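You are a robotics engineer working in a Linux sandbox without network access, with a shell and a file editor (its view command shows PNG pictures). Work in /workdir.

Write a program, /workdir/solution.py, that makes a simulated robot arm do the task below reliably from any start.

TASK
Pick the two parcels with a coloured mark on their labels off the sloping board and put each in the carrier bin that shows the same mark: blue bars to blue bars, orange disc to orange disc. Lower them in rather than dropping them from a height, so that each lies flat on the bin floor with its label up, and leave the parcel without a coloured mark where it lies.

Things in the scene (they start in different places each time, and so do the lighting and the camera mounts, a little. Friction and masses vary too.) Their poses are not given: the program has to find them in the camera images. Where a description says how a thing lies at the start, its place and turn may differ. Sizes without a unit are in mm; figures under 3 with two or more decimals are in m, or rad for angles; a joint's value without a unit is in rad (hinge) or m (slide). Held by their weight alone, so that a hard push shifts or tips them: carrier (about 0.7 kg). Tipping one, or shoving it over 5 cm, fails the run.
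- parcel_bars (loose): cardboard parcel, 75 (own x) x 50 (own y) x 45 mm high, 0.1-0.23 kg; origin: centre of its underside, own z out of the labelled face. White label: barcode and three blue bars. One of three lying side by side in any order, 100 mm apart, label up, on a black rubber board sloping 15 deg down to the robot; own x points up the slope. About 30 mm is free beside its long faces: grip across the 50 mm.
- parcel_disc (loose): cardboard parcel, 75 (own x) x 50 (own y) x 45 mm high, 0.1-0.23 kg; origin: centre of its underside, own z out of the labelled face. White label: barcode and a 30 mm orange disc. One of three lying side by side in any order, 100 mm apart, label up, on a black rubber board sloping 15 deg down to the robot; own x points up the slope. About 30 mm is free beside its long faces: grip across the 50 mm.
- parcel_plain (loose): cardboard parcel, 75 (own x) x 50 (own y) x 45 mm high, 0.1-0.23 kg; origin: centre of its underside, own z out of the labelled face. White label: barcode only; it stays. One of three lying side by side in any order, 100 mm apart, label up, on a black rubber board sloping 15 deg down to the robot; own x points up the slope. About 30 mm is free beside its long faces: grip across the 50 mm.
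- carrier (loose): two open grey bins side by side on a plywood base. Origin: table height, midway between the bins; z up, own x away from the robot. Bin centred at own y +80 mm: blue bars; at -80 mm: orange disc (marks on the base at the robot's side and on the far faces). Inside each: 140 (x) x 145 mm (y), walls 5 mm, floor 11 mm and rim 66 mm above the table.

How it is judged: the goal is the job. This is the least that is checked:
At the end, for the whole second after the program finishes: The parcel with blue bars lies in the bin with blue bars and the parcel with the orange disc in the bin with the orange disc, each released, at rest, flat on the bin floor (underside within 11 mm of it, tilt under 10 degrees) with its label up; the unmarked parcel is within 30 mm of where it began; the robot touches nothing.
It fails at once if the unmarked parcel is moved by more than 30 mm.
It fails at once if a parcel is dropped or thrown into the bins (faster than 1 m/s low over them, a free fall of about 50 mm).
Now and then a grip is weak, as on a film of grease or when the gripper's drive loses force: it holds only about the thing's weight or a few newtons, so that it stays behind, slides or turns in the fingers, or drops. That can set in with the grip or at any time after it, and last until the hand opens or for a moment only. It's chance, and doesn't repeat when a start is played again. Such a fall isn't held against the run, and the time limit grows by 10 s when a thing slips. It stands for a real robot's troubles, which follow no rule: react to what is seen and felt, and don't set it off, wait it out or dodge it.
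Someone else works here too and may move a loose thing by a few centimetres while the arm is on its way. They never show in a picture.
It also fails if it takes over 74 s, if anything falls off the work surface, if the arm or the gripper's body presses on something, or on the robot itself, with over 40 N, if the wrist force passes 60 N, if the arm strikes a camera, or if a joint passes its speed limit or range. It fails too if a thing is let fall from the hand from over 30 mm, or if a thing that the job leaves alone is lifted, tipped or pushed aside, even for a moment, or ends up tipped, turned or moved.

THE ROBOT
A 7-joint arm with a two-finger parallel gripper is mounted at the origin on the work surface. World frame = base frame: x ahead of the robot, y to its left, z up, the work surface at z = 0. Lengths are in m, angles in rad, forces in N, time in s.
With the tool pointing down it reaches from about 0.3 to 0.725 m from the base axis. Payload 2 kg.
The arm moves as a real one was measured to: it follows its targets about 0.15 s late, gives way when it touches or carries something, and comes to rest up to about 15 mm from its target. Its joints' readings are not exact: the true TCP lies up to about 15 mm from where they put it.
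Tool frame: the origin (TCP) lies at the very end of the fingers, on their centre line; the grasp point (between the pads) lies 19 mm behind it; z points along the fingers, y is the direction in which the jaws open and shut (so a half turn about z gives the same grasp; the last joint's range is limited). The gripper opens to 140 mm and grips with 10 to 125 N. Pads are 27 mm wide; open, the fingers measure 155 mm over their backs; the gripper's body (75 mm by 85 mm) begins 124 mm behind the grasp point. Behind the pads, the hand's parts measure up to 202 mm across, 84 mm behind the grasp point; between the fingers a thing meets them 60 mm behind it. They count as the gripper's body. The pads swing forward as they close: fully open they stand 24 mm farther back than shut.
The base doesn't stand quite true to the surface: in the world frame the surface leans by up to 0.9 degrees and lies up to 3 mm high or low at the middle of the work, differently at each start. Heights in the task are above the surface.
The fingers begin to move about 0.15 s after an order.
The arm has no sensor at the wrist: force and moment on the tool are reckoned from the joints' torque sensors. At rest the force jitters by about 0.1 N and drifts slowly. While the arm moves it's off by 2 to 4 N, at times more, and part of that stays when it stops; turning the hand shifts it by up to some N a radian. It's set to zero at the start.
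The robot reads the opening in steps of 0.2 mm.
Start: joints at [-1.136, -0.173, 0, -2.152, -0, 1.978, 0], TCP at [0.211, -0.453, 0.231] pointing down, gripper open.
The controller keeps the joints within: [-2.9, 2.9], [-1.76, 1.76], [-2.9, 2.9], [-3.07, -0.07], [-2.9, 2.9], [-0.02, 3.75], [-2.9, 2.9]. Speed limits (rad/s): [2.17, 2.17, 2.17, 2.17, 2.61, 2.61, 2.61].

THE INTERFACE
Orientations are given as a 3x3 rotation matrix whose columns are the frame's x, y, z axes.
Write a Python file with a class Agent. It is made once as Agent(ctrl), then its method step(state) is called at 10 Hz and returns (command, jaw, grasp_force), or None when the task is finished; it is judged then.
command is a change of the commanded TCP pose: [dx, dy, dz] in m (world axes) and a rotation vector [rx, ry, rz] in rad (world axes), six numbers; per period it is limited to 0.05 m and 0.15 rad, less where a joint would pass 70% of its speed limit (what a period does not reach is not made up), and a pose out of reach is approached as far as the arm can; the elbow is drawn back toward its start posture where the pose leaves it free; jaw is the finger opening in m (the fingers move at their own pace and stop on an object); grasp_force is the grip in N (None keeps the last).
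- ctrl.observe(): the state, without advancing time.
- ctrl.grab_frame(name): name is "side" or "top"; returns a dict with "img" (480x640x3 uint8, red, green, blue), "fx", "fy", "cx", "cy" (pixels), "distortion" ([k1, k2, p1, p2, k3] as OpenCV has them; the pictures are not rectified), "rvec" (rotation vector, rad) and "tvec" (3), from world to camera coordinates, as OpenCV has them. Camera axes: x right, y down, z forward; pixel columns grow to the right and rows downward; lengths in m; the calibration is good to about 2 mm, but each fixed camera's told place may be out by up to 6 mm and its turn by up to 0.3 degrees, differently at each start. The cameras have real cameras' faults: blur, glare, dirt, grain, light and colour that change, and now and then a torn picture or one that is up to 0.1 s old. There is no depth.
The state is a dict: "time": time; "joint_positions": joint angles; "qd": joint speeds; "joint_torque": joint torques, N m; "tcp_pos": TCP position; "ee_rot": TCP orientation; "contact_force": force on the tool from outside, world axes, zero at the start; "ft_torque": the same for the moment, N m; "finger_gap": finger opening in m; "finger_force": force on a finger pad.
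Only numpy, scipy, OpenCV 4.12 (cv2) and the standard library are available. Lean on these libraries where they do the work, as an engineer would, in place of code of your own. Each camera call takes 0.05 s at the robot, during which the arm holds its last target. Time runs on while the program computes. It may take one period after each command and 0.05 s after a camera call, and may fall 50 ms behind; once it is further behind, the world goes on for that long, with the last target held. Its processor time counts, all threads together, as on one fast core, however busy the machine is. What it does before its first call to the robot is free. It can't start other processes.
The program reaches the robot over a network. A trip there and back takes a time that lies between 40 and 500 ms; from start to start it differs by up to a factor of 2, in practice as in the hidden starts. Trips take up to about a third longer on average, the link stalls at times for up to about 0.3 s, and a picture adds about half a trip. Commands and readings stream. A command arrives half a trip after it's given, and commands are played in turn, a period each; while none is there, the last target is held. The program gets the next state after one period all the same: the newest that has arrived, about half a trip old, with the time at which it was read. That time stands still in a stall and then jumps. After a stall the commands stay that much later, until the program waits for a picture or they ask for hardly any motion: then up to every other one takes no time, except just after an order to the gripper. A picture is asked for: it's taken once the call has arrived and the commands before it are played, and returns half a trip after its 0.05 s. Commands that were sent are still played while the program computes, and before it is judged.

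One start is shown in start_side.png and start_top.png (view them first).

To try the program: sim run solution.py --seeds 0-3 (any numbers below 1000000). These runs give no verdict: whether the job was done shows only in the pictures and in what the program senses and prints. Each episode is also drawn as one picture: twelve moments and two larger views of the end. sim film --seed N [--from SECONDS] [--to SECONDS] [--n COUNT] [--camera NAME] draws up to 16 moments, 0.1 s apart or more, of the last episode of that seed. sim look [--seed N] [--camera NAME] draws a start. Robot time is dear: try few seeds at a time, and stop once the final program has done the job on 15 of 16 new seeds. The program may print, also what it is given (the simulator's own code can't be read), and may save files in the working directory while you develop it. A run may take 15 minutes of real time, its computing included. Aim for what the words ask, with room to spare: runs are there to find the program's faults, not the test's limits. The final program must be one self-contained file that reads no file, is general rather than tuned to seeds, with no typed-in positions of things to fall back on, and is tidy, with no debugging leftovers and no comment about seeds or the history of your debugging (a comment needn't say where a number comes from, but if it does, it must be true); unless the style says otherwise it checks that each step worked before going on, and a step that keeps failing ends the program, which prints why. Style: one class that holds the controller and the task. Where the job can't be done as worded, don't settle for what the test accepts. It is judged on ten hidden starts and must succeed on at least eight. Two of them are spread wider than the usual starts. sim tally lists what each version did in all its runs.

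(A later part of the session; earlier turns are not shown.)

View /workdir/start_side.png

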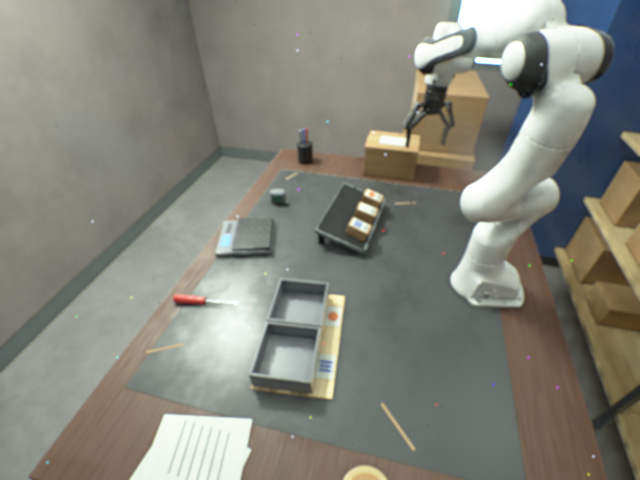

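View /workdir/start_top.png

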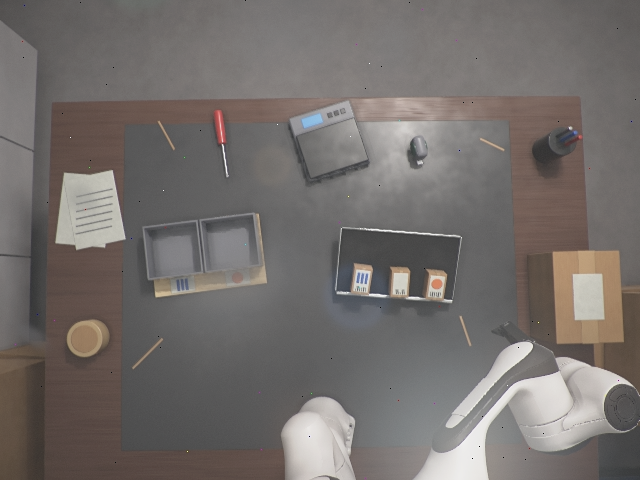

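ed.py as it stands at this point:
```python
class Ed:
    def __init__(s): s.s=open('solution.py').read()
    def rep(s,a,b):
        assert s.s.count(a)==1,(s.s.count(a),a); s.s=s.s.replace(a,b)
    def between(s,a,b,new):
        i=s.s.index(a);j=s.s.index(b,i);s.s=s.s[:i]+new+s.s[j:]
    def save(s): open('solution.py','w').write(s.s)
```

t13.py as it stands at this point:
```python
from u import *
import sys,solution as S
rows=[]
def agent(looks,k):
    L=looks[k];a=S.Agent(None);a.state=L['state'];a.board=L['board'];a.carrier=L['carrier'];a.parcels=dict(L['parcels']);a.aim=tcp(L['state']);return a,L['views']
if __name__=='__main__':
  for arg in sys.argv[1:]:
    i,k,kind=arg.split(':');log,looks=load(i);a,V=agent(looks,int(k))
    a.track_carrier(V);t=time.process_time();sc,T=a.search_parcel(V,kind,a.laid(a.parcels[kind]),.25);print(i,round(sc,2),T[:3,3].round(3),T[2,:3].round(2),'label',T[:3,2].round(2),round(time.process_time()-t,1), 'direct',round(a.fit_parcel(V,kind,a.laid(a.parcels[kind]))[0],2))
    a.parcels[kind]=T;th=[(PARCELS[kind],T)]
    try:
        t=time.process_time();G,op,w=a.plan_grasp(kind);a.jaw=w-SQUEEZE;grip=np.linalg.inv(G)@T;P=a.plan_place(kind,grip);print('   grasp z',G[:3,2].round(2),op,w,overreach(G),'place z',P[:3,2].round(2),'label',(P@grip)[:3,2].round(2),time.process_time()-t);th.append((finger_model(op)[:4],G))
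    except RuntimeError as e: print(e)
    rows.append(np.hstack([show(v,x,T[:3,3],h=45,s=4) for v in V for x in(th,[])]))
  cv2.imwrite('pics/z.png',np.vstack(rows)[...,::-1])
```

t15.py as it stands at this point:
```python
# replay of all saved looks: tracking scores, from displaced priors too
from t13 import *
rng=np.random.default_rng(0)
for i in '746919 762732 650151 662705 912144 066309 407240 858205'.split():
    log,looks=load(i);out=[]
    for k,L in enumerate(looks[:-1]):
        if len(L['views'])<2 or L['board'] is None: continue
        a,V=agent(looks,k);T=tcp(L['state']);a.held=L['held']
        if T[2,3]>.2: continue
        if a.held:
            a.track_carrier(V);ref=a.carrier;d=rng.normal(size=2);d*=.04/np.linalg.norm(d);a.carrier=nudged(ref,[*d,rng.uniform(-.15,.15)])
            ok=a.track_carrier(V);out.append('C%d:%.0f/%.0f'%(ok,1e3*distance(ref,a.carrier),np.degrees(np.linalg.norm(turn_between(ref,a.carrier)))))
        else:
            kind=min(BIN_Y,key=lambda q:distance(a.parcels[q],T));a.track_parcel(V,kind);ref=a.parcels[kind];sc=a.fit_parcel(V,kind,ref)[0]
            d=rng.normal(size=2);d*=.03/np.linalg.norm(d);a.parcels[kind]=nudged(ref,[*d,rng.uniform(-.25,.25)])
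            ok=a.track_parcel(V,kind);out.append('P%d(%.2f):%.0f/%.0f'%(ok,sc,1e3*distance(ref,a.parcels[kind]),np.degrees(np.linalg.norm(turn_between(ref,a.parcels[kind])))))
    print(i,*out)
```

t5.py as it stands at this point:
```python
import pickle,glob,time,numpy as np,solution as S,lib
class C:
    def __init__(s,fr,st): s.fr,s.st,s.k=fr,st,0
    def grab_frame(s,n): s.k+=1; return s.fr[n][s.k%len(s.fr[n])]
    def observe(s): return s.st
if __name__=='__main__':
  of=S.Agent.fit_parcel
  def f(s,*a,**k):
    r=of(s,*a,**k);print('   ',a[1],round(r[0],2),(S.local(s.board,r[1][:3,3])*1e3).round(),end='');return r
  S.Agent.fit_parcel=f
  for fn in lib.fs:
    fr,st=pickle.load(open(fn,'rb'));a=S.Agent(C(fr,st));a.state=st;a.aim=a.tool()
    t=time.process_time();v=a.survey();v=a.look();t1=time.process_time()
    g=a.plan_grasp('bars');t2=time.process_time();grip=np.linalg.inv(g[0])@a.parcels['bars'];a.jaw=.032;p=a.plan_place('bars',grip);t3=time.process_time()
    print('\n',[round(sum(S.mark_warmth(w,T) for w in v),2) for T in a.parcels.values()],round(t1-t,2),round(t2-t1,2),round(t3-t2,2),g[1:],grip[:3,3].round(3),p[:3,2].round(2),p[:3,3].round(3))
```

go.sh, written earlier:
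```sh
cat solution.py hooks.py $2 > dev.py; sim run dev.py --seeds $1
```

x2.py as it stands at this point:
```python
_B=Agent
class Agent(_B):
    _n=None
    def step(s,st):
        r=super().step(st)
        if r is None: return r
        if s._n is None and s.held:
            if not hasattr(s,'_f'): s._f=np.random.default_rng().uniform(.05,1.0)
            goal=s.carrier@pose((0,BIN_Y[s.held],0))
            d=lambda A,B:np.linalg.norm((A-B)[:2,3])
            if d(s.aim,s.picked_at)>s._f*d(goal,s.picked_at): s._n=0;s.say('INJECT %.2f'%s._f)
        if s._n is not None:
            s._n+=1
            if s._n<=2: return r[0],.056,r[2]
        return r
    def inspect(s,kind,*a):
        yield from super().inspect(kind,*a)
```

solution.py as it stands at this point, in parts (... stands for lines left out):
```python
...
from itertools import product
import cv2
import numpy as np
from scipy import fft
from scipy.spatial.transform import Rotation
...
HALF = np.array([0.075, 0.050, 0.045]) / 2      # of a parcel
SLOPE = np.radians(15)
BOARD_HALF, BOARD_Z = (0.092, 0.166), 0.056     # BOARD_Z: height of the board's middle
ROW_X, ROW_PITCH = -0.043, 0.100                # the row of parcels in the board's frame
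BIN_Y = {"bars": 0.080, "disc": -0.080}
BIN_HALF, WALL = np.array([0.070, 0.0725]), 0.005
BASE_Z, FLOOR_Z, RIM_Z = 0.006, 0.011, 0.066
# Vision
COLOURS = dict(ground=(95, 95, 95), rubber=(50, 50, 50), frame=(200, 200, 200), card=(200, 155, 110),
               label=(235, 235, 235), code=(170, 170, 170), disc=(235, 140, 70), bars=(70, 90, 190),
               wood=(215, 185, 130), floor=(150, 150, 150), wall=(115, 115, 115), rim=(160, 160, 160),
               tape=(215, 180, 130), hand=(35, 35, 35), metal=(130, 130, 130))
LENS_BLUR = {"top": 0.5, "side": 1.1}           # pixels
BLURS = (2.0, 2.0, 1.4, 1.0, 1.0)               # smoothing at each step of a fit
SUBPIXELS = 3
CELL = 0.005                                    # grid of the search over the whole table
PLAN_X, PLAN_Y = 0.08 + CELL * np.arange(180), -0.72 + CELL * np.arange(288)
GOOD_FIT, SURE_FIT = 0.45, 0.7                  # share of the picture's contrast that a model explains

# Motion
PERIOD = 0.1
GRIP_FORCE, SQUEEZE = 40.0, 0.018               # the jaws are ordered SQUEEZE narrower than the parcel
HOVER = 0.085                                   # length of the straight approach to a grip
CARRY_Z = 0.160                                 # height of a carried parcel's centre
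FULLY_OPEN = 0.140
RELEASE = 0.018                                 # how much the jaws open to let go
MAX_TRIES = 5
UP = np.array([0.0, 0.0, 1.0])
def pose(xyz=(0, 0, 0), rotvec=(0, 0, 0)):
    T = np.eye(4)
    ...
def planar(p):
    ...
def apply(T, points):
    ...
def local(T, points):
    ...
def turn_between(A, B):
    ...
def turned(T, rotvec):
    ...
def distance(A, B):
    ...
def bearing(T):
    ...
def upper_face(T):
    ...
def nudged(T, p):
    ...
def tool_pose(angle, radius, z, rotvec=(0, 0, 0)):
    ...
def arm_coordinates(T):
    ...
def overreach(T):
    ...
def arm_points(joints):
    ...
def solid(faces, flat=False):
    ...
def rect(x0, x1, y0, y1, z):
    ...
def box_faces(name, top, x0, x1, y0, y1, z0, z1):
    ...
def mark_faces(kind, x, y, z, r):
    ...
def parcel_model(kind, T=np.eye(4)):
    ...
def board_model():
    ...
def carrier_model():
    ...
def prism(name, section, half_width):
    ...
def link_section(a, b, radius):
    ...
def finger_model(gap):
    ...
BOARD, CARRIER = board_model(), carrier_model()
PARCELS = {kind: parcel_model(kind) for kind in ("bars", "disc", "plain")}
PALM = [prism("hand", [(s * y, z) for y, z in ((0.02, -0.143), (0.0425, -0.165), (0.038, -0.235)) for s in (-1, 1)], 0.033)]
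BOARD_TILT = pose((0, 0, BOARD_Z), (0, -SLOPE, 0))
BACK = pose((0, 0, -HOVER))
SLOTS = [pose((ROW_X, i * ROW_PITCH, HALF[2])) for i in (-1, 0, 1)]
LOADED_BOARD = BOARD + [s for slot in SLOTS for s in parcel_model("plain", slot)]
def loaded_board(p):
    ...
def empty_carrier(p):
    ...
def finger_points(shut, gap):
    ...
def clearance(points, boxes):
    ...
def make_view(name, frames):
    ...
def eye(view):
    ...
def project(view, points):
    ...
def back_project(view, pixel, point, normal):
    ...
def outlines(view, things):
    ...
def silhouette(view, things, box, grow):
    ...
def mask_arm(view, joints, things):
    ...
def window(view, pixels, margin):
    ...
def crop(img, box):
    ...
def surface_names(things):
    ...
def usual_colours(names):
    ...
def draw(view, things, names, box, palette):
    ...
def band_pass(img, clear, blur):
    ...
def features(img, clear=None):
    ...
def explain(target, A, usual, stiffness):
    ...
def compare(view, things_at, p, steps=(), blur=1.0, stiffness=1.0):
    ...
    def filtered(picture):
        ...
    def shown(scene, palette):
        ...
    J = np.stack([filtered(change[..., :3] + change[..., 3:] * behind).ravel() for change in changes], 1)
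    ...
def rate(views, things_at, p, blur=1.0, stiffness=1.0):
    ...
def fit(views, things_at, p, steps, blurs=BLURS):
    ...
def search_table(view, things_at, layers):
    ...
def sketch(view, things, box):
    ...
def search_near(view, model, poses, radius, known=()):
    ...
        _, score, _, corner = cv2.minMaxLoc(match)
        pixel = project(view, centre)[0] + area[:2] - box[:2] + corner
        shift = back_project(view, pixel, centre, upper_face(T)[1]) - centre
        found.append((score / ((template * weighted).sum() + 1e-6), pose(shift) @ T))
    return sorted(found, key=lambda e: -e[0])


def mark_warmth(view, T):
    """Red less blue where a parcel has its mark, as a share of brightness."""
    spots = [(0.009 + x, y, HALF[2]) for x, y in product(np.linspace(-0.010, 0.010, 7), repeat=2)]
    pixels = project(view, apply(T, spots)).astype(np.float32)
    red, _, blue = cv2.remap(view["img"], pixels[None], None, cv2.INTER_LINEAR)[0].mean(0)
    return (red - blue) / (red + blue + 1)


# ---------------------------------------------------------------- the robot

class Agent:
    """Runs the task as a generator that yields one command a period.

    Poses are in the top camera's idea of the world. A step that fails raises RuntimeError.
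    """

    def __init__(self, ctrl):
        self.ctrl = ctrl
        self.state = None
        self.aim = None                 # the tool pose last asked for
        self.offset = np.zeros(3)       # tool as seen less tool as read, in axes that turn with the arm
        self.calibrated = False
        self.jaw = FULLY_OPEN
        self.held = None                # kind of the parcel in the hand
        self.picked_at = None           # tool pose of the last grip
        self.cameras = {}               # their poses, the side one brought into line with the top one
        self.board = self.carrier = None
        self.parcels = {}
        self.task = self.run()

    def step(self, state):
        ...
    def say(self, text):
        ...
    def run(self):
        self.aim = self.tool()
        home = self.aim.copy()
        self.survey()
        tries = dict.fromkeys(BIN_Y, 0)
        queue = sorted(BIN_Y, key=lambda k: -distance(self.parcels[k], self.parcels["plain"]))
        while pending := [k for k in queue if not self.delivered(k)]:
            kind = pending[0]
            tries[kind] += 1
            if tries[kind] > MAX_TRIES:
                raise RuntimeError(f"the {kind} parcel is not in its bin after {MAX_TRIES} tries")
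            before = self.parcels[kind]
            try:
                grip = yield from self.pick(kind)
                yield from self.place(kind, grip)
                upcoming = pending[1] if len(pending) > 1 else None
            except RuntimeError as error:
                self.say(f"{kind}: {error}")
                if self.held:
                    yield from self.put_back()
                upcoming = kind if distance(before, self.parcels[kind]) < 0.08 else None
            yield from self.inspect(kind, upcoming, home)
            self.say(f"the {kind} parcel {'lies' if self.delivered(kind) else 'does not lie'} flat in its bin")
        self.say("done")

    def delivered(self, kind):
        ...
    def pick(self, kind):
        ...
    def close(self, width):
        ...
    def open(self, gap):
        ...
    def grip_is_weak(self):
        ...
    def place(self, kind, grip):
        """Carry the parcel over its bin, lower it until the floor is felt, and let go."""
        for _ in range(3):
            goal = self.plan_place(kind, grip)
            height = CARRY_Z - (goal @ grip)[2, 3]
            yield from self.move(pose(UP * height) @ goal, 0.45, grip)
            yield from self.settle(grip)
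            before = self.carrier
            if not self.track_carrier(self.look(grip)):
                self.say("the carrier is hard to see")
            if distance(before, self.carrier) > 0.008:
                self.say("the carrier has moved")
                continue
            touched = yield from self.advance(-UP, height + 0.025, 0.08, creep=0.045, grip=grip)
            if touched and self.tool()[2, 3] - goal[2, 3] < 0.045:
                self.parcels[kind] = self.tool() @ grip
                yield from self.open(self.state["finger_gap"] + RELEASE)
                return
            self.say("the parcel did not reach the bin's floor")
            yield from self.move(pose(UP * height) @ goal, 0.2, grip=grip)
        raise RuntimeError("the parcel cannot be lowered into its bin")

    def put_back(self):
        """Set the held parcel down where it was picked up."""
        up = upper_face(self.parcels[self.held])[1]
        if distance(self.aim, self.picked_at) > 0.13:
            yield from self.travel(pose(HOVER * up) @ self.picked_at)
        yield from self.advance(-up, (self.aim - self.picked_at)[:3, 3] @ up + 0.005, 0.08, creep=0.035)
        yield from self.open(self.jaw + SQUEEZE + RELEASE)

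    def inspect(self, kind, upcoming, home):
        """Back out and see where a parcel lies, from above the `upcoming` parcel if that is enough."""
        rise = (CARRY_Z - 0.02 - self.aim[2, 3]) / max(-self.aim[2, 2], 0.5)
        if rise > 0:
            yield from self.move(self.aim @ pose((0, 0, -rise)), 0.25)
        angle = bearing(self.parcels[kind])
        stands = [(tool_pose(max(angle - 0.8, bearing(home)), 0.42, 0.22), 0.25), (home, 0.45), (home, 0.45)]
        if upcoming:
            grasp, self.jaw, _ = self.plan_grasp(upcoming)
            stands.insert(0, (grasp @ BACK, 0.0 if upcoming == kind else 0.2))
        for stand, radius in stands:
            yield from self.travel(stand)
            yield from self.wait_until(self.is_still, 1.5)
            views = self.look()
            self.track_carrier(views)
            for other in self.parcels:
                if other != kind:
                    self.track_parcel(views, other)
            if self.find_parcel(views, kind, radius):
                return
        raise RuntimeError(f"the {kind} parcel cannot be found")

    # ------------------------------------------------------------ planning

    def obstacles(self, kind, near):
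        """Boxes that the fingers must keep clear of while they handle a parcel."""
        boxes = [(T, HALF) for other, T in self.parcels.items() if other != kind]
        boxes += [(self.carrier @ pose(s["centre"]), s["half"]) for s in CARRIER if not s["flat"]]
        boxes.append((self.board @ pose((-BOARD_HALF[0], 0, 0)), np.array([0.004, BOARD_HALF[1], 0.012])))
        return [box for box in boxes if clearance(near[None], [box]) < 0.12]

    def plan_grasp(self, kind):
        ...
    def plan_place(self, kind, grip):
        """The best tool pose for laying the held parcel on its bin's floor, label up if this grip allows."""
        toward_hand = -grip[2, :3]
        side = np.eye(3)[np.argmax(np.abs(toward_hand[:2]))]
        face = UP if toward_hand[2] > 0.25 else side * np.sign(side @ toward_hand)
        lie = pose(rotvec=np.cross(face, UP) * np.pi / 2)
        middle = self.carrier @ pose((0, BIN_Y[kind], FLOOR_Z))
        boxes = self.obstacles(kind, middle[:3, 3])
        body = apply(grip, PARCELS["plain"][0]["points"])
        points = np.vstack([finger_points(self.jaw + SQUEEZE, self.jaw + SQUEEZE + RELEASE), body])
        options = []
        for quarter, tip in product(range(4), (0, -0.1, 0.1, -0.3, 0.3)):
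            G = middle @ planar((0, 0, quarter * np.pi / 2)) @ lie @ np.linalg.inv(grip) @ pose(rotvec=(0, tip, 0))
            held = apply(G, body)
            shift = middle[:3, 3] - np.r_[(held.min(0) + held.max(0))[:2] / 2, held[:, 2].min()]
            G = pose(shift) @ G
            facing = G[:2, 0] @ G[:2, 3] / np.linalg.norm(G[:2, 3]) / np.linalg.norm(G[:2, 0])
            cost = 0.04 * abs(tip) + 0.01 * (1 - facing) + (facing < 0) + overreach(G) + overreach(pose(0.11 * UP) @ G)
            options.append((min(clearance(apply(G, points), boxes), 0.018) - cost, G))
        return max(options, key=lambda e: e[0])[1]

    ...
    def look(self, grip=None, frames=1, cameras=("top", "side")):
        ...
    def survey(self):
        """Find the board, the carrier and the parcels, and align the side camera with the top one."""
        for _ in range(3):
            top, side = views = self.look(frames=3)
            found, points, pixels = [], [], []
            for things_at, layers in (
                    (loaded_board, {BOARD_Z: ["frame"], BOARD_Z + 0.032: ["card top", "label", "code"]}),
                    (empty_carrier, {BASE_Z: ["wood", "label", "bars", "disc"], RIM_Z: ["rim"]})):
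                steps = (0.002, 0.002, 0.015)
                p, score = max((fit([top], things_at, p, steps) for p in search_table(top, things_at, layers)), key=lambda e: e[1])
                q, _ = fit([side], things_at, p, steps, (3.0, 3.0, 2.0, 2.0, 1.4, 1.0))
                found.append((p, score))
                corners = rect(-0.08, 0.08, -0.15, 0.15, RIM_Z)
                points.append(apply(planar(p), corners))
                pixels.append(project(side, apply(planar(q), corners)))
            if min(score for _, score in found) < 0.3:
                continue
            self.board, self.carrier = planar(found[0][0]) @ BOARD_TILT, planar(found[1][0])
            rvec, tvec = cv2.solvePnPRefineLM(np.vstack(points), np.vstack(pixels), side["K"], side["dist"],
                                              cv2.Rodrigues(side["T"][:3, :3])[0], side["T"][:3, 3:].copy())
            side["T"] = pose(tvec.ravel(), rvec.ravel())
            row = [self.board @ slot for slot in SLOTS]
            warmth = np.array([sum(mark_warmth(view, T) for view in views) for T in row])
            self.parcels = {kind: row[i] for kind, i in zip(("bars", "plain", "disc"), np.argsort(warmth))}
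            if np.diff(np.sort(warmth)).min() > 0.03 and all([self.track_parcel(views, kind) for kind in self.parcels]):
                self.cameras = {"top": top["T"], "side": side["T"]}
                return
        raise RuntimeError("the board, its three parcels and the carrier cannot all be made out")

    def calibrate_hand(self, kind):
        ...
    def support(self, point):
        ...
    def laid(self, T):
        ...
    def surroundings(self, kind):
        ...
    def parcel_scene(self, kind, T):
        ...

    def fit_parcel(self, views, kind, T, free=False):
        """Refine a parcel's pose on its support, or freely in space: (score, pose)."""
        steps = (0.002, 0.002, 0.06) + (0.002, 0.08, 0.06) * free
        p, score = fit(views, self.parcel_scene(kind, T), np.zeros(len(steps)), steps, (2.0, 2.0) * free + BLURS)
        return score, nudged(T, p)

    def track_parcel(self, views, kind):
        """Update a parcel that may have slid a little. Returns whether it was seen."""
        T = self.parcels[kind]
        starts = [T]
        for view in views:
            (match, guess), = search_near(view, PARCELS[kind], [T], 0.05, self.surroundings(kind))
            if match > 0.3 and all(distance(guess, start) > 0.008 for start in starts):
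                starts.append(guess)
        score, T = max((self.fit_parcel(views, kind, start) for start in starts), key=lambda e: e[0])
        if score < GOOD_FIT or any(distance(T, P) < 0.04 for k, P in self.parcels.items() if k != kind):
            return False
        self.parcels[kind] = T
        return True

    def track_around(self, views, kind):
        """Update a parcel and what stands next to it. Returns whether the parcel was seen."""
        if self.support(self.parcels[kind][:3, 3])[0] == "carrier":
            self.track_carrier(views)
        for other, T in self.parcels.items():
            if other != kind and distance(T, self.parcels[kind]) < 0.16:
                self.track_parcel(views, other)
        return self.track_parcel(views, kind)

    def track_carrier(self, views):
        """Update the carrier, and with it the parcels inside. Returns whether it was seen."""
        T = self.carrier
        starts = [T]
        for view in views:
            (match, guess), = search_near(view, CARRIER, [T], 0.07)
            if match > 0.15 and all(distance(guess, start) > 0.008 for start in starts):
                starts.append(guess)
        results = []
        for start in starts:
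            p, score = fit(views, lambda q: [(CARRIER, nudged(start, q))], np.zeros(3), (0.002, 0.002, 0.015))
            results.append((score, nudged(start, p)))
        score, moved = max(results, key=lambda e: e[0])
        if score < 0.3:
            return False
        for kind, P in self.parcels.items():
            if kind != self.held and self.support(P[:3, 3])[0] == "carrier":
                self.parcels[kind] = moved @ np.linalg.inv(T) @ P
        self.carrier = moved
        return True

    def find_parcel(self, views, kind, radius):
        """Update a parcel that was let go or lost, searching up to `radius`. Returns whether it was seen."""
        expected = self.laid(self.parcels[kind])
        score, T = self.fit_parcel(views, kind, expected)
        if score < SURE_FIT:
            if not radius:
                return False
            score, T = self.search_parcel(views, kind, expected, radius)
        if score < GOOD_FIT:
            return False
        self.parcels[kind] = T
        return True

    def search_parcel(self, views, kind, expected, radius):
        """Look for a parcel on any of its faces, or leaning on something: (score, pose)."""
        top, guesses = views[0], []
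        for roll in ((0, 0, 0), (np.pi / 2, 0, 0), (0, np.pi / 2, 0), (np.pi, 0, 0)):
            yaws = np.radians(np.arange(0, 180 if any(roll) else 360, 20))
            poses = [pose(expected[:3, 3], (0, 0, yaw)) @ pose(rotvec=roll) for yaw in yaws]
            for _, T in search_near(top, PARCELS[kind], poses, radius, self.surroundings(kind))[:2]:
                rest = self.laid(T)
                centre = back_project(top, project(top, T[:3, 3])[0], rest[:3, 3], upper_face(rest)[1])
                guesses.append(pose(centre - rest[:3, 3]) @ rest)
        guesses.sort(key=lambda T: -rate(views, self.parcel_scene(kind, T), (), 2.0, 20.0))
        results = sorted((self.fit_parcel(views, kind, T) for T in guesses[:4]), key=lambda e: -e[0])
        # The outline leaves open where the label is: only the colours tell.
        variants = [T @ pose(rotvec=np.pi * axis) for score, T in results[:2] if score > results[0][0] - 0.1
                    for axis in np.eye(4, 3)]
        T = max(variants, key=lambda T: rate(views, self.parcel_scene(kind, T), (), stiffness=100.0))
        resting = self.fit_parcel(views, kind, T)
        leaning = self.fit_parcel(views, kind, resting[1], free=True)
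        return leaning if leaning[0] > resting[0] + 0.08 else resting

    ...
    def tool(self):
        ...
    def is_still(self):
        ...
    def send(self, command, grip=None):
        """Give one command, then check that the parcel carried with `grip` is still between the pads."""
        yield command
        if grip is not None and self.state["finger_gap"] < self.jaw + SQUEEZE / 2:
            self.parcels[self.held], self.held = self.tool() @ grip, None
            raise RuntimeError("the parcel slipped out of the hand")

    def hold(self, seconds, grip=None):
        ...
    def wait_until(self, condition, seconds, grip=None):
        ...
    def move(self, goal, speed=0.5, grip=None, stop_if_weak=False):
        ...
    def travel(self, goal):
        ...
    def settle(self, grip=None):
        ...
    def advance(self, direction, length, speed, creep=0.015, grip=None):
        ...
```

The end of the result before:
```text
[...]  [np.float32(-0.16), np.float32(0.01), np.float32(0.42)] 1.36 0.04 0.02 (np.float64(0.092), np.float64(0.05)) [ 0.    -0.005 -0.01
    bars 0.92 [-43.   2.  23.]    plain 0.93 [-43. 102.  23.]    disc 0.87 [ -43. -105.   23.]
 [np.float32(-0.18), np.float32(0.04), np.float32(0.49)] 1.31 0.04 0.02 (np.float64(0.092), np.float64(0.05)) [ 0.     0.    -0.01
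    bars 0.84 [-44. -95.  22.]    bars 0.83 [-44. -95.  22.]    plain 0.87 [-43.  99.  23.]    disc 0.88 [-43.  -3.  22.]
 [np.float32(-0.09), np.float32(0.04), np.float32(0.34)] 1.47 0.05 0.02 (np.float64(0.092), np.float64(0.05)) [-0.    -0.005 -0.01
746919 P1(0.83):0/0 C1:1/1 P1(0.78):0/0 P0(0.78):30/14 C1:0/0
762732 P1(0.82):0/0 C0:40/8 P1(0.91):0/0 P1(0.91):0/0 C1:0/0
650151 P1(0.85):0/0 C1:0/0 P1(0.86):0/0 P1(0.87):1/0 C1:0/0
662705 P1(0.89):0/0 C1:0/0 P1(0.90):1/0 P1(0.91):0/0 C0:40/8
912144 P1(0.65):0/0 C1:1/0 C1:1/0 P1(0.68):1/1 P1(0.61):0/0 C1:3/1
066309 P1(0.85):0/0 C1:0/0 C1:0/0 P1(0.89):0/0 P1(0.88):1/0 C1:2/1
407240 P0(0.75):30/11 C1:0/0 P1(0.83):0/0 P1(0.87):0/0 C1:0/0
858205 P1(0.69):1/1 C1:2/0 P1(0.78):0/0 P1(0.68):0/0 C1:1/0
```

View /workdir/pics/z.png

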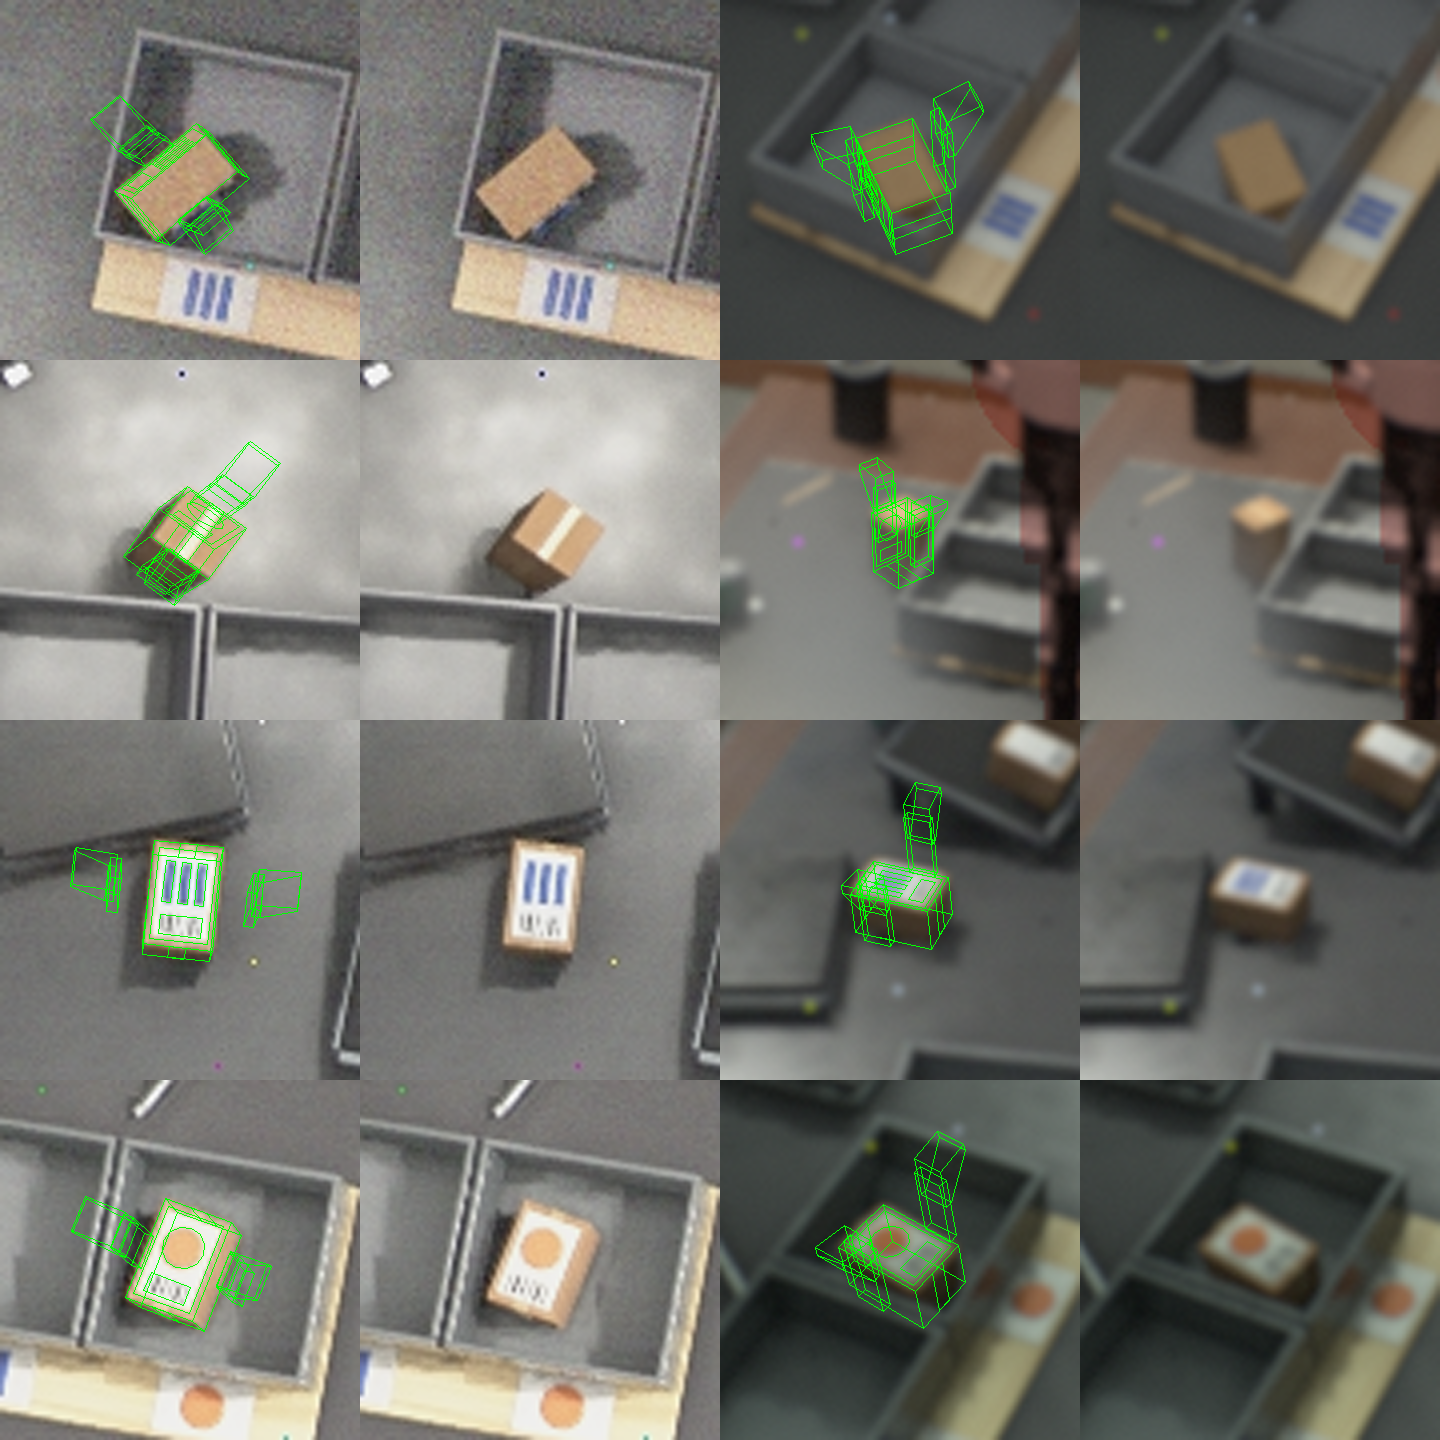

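```bash
cd /workdir; export OPENBLAS_NUM_THREADS=1; python3 - <<'E'
from ed import Ed
e=Ed()
e.rep('''

# ---------------------------------------------------------------- the robot''','''

def label_evidence(view, things):
    """How much less cardboard-coloured the picture is where the first thing's label would be seen."""
    names, box = surface_names(things), window(view, np.vstack(outlines(view, things[:1])), 2)
    palette = np.float32([(name in ("label", "code"), name.startswith("card")) for name in names])
    inside = silhouette(view, things[:1], box, 0) * crop(view["clear"], box)
    label, card = (draw(view, things, names, box, palette) ** 2).transpose(2, 0, 1) * inside
    red, _, blue = crop(view["img"], box).transpose(2, 0, 1)
    warmth = (red - blue) / (red + blue + 1)
    return (label * (0.5 * np.average(warmth, weights=card + 1e-6) - warmth)).sum()


# ---------------------------------------------------------------- the robot''')
e.between("        results = sorted((self.fit_parcel","        resting =",'''        _, T = max((self.fit_parcel(views, kind, T) for T in guesses[:4]), key=lambda e: e[0])
        if T[2, 2] < 0.7:  # the outline leaves open on which side the label is
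            variants = [T, T @ pose(rotvec=(np.pi, 0, 0))]
            T = max(variants, key=lambda T: sum(label_evidence(view, self.parcel_scene(kind, T)(())) for view in views))
''')
e.between("    def track_parcel","    def track_around",'''    def track_parcel(self, views, kind):
        """Update a parcel that may have slid a little. Returns whether it was seen."""
        starts = likely_poses(views, PARCELS[kind], self.parcels[kind], 0.05, 0.2, self.surroundings(kind))
        score, T = max((self.fit_parcel(views, kind, start) for start in starts), key=lambda e: e[0])
        if score < GOOD_FIT or any(distance(T, P) < 0.04 for k, P in self.parcels.items() if k != kind):
            return False
        self.parcels[kind] = T
        return True

''')
e.between("        T = self.carrier\n        starts","        if score < 0.3",'''        T = self.carrier
        fits = [(start, *fit(views, lambda p, S=start: [(CARRIER, nudged(S, p))], np.zeros(3), LARGE_STEPS))
                for start in likely_poses(views, CARRIER, T, 0.07, 0.1)]
        start, p, score = max(fits, key=lambda e: e[2])
        moved = nudged(start, p)
''')
e.rep("        if score < 0.3:\n","        if score < FAIR_FIT:\n")
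e.rep("for _, score in found) < 0.3:","for _, score in found) < FAIR_FIT:")
e.rep("GOOD_FIT, SURE_FIT = 0.45, 0.7                  #","FAIR_FIT, GOOD_FIT, SURE_FIT = 0.3, 0.45, 0.7   #")
e.rep("                steps = (0.002, 0.002, 0.015)\n","")
e.rep('''                p, score = max((fit([top], things_at, p, steps) for p in search_table(top, things_at, layers)), key=lambda e: e[1])
                q, _ = fit([side], things_at, p, steps, (3.0, 3.0, 2.0, 2.0, 1.4, 1.0))''','''                guesses = search_table(top, things_at, layers)
                p, score = max((fit([top], things_at, guess, LARGE_STEPS) for guess in guesses), key=lambda e: e[1])
                q, _ = fit([side], things_at, p, LARGE_STEPS, (3.0, 3.0) + BLURS)''')
e.rep("SUBPIXELS = 3\n","LARGE_STEPS = (0.002, 0.002, 0.015)             # trial changes of x, y and yaw for the board and the carrier\nSUBPIXELS = 3\n")
e.rep("def mark_warmth",'''def likely_poses(views, model, T, radius, spin, known=()):
    """A thing's last pose, and the different ones at which each view suggests it."""
    poses = [T]
    for view in views:
        match, guess = search_near(view, model, [nudged(T, (0, 0, a)) for a in (0, -spin, spin)], radius, known)[0]
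        if match > 0.15 and all(distance(guess, other) > 0.008 for other in poses):
            poses.append(guess)
    return poses


def mark_warmth''')
e.rep('''                self.say("the carrier is hard to see")
''','''                yield from self.move(self.aside(goal), 0.45, grip)
                yield from self.wait_until(self.is_still, 1.5, grip)
                if not self.track_carrier(self.look(grip, frames=2)):
                    raise RuntimeError("the carrier cannot be made out")
                continue
''')
e.rep('''        angle = bearing(self.parcels[kind])
        stands = [(tool_pose(max(angle - 0.8, bearing(home)), 0.42, 0.22), 0.25), (home, 0.45), (home, 0.45)]''','''        stands = [(self.aside(self.parcels[kind]), 0.25), (self.home, 0.45), (self.home, 0.45)]''')
e.rep("def inspect(self, kind, upcoming, home)","def inspect(self, kind, upcoming)")
e.rep("self.inspect(kind, upcoming, home)","self.inspect(kind, upcoming)")
e.rep('''        self.aim = self.tool()
        home = self.aim.copy()
''','''        self.aim = self.home = self.tool()
''')
e.rep("        self.aim = None                 # the tool pose last asked for\n","        self.home = None                # the tool pose at the start\n        self.aim = None                 # the tool pose last asked for\n")
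e.rep("    def obstacles(self",'''    def aside(self, T):
        """A tool pose from which the arm hides a place from neither camera."""
        return tool_pose(max(bearing(T) - 0.8, bearing(self.home)), 0.42, 0.22)

    def obstacles(self''')
e.rep('''            options.append((min(clearance(apply(G, points), boxes), 0.018) - cost, G))''','''            cost += 0.05 * max((G @ grip)[:2, 2] @ G[:2, 3], 0) * (face[2] == 0)  # keep a sideways label in reach
            options.append((min(clearance(apply(G, points), boxes), 0.018) - cost, G))''')
e.save()
E
python3 t13.py 955719:4:bars 955719:10:bars 069955:4:disc 059861:4:bars 782927:4:disc; python3 t15.py;  python3 t5.py | cut -c1-90 | grep bars
```

```text
955719 0.75 [0.559 0.271 0.036] [-0. -1. -0.] label [-0.77 -0.64 -0.  ] 0.9 direct 0.12
   grasp z [ 0.  0. -1.] 0.056999999999999995 0.045 0.0 place z [-0. -0. -1.] label [-0.21 -0.98  0.  ] 0.10249494700000028
955719 0.75 [0.559 0.271 0.036] [ 0. -1. -0.] label [-0.77 -0.64 -0.  ] 0.9 direct -6.42
   grasp z [ 0.  0. -1.] 0.056999999999999995 0.045 0.0 place z [-0. -0. -1.] label [-0.21 -0.98  0.  ] 0.09944599099999962
069955 0.79 [ 0.642 -0.377  0.038] [-1.  0. -0.] label [ 0.81 -0.59 -0.  ] 0.8 direct -0.11
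   grasp z [-0.  0. -1.] 0.056999999999999995 0.045 0.0 place z [-0.  0. -1.] label [-1.    0.06  0.  ] 0.08893463000000068
059861 0.89 [ 0.66  -0.027  0.022] [0. 0. 1.] label [0. 0. 1.] 0.6 direct 0.19
   grasp z [-0.  0. -1.] 0.092 0.05 0.0 place z [ 0.  0. -1.] label [0. 0. 1.] 0.04836478100000008
782927 0.83 [0.621 0.286 0.034] [0. 0. 1.] label [0. 0. 1.] 1.1 direct 0.09
   grasp z [-0.  0. -1.] 0.07 0.05 0.0 place z [ 0.  0. -1.] label [0. 0. 1.] 0.0860492180000012
746919 P1(0.83):0/0 C1:0/0 P1(0.78):0/0 P1(0.78):0/0 C1:0/0
762732 P1(0.82):0/0 C1:0/0 P1(0.91):0/0 P1(0.91):0/0 C1:0/0
650151 P1(0.85):0/0 C1:0/0 P1(0.86):0/0 P1(0.87):1/0 C1:0/0
662705 P1(0.89):0/0 C1:0/0 P1(0.90):0/0 P1(0.91):0/0 C1:0/0
912144 P1(0.65):0/0 C1:1/0 C1:1/0 P1(0.68):0/0 P1(0.61):0/0 C1:0/0
066309 P1(0.85):0/0 C1:0/0 C1:0/0 P1(0.89):0/0 P1(0.88):1/0 C1:0/0
407240 P1(0.75):0/1 C1:0/0 P1(0.83):0/0 P1(0.87):0/0 C1:0/0
858205 P1(0.69):0/0 C1:0/0 P1(0.78):0/0 P1(0.68):0/0 C1:0/0
    bars 0.85 [-43.   2.  22.]    plain 0.87 [-43. 103.  23.]    disc 0.83 [ -43. -102.   
    bars 0.89 [-43. 103.  22.]    plain 0.9 [ -43. -102.   22.]    plain 0.9 [ -44. -102. 
    bars 0.89 [-44.  -0.  22.]    plain 0.88 [ -44. -100.   23.]    disc 0.91 [-44. 101.  
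    bars 0.91 [-43.   6.  22.]    plain 0.91 [-43. 103.  23.]    disc 0.91 [ -42. -104.   
    bars 0.95 [-44.  98.  22.]    plain 0.94 [-44.   3.  23.]    disc 0.95 [-44. -98.  23.
    bars 0.88 [-43. -99.  22.]    plain 0.91 [-43.   3.  23.]    disc 0.93 [-44.  99.  22.
    bars 0.86 [-43.   4.  22.]    plain 0.88 [-42. -96.  23.]    disc 0.89 [-43.  94.  22.
    bars 0.84 [-43.   4.  23.]    plain 0.75 [-43. -99.  23.]    disc 0.82 [-43.  97.  22.
    bars 0.92 [-45.  97.  23.]    plain 0.9 [-44.  -0.  22.]    disc 0.92 [-44. -98.  22.]
    bars 0.92 [-44.   6.  22.]    plain 0.92 [ -44. -102.   23.]    disc 0.92 [-43. 100.  
    bars 0.93 [-43.   2.  23.]    plain 0.93 [-43. 102.  23.]    disc 0.88 [ -42. -105.   
    bars 0.84 [-44. -95.  22.]    bars 0.83 [-44. -95.  22.]    plain 0.87 [-43.  99.  23.
```

```bash
cd /workdir; python3 - <<'E'
from ed import Ed
e=Ed()
e.rep('''            self.parcels[self.held], self.held = self.tool() @ grip, None
''','''            if np.linalg.norm((self.tool() - self.picked_at)[:2, 3]) > 0.05:
                self.parcels[self.held] = self.laid(self.tool() @ grip)
            self.held = None
''')
e.rep('''        score, T = self.fit_parcel(views, kind, expected)
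        if score < SURE''','''        score, T = self.follow_parcel(views, kind, expected)
        if score < SURE''')
e.rep('''    def track_parcel(self, views, kind):
        """Update a parcel that may have slid a little. Returns whether it was seen."""
        starts = likely_poses(views, PARCELS[kind], self.parcels[kind], 0.05, 0.2, self.surroundings(kind))
        score, T = max((self.fit_parcel(views, kind, start) for start in starts), key=lambda e: e[0])
''','''    def follow_parcel(self, views, kind, T):
        """Best fit of a parcel that may have slid a little from a pose: (score, pose)."""
        starts = likely_poses(views, PARCELS[kind], T, 0.05, 0.2, self.surroundings(kind))
        return max((self.fit_parcel(views, kind, start) for start in starts), key=lambda e: e[0])

    def track_parcel(self, views, kind):
        """Update a parcel's pose. Returns whether it was seen."""
        score, T = self.follow_parcel(views, kind, self.parcels[kind])
''')
e.save()
E
sed -i 's/uniform(.05,1.0)/uniform(.6,.9)/' x2.py; bash go.sh 13-16 x2.py
```

```text
seed 13: ran (44.65 s, 4.81 s of it while the program computed)
  peaks (forces smoothed over 0.04 s; joint_speed as a share of its limit): {'wrist_N': 12.42, 'joint_speed': 0.51}; upsets: ['carrier was moved 32 mm at 13.4 s']
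  printed:
    id 182446
      7.4 s: the fingers are seen [-5.  5.] mm from where they were expected (fit 0.71)
     11.1 s:  disc 0.80/2 bars 0.90/1 | advance False z 59 err [-2.  1. -4.] jaw 92
     13.7 s: INJECT 0.79
     14.4 s: bars: the parcel slipped out of the hand
     17.1 s:  car 1/32 plain 0.88/2 disc 0.95/1 | find True 0.91 moved [20. 46.  0.] in carrier [ 15. 119.  34.] up [-0.  0.  1.]
     17.1 s: the bars parcel lies flat in its bin
     22.0 s:  plain 0.71/1 disc 0.92/0 | advance False z 61 err [-0. -1. -6.] jaw 92
     23.1 s: disc: the grip gave way while lifting
     24.1 s:  | advance False z 59 err [ 2.  0. -3.] jaw 32
     26.6 s:  car 1/0 bars 0.91/0 plain 0.54/1 | find True 0.93 moved [2. 4. 1.] in carrier [  34. -386.   67.] up [0.26 0.01 0.97]
     26.6 s: the disc parcel does not lie flat in its bin
     30.5 s:  plain 0.56/0 disc 0.92/0 | advance False z 59 err [-2.  0. -2.] jaw 92
     38.3 s:  car 1/0 | advance True z 32 err [-1. -0. -3.] jaw 32
     42.7 s:  car 1/0 bars 0.91/0 plain 0.90/3 | find True 0.93 moved [ 3.  7. -5.] in carrier [  1. -71.  33.] up [ 0. -0.  1.]
     42.7 s: the disc parcel lies flat in its bin
     42.7 s: done
seed 14: ran (61.5 s, 5.38 s of it while the program computed)
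  peaks (forces smoothed over 0.04 s; joint_speed as a share of its limit): {'wrist_N': 11.79, 'joint_speed': 0.71}
  printed:
    id 166367
      5.9 s: the fingers are seen [-6. 13.] mm from where they were expected (fit 0.84)
      9.8 s:  disc 0.93/0 bars 0.91/1 | advance False z 59 err [-1. -1. -3.] jaw 92
     13.1 s: INJECT 0.70
     13.6 s: bars: the parcel slipped out of the hand
     16.0 s:  car 1/1 plain 0.93/0 disc 0.95/0 | find True 0.70 moved [112.   7.   2.] in carrier [196. -97.  25.] up [0. 1. 0.]
     16.0 s: the bars parcel does not lie flat in its bin
     24.0 s:  bars 0.69/1 | advance False z 19 err [ 1. -1. -3.] jaw 117
     33.7 s:  car 1/0 | advance True z 29 err [ 6. -3. -0.] jaw 57
     39.5 s:  car 1/5 plain 0.86/1 disc 0.93/1 | find True 0.78 moved [ 2.  7. -1.] in carrier [ 7. 90. 34.] up [-0. -0.  1.]
     39.5 s: the bars parcel lies flat in its bin
     46.1 s:  plain 0.92/1 disc 0.92/2 | advance False z 60 err [-2.  0. -4.] jaw 92
     55.0 s:  car 1/1 | advance True z 27 err [-0.  0. -3.] jaw 32
     59.4 s:  car 1/0 bars 0.78/0 plain 0.96/0 | find True 0.92 moved [2. 8. 0.] in carrier [  3. -73.  34.] up [-0. -0.  1.]
     59.4 s: the disc parcel lies flat in its bin
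     59.4 s: done
seed 15: stopped at 43.64 s: the arm or the gripper's body pressed on something with over 40 N (gripper body on carrier_c10) (43.64 s, 3.55 s of it while the program computed)
  peaks (forces smoothed over 0.04 s; joint_speed as a share of its limit): {'wrist_N': 10.04, 'joint_speed': 0.71}
  printed:
    id 204912
     10.1 s: the fingers are seen [-12.   3.] mm from where they were expected (fit 0.63)
     14.1 s:  bars 0.87/1 disc 0.87/1 | advance False z 59 err [-1.  1. -3.] jaw 92
     17.6 s: INJECT 0.79
     18.3 s: disc: the parcel slipped out of the hand
     21.7 s:  car 1/2 bars 0.83/0 plain 0.81/0 | find True 0.69 moved [113. -12.  -9.] in carrier [178.  27.  25.] up [-0. -1. -0.]
     21.7 s: the disc parcel does not lie flat in its bin
     30.7 s:  disc 0.62/2 | advance False z 18 err [ 0.  1. -3.] jaw 117
     43.3 s:  car 1/0 | advance True z 35 err [7. 0. 6.] jaw 57
seed 16: ran (36.91 s, 3.73 s of it while the program computed)
  peaks (forces smoothed over 0.04 s; joint_speed as a share of its limit): {'wrist_N': 10.0, 'joint_speed': 0.7}; upsets: ['carrier was moved 20 mm at 12.4 s']
  printed:
    id 298500
      5.1 s: the fingers are seen [-11.   2.] mm from where they were expected (fit 0.91)
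      9.0 s:  plain 0.79/0 disc 0.55/2 | advance False z 58 err [-1.  1. -3.] jaw 92
     12.1 s: INJECT 0.82
     12.8 s: disc: the parcel slipped out of the hand
     15.5 s:  car 1/20 bars 0.79/0 plain 0.83/0 | find True 0.84 moved [-11.  36.   0.] in carrier [  3. -75.  34.] up [-0. -0.  1.]
     15.5 s: the disc parcel lies flat in its bin
     20.9 s:  plain 0.72/2 bars 0.52/2 | advance False z 58 err [-0. -0. -2.] jaw 80
     30.1 s:  car 1/0 | advance True z 28 err [-1. -0. -3.] jaw 32
     34.9 s:  car 1/0 plain 0.74/2 disc 0.83/1 | find True 0.91 moved [-8. 11. -2.] in carrier [-6. 92. 34.] up [-0. -0.  1.]
     34.9 s: the bars parcel lies flat in its bin
     34.9 s: done
seed 13 drawn, picture: /workdir/pics/film_48_13.png
seed 14 drawn, picture: /workdir/pics/film_48_14.png
seed 15 drawn, picture: /workdir/pics/film_48_15.png
seed 16 drawn, picture: /workdir/pics/film_48_16.png
4 run
```

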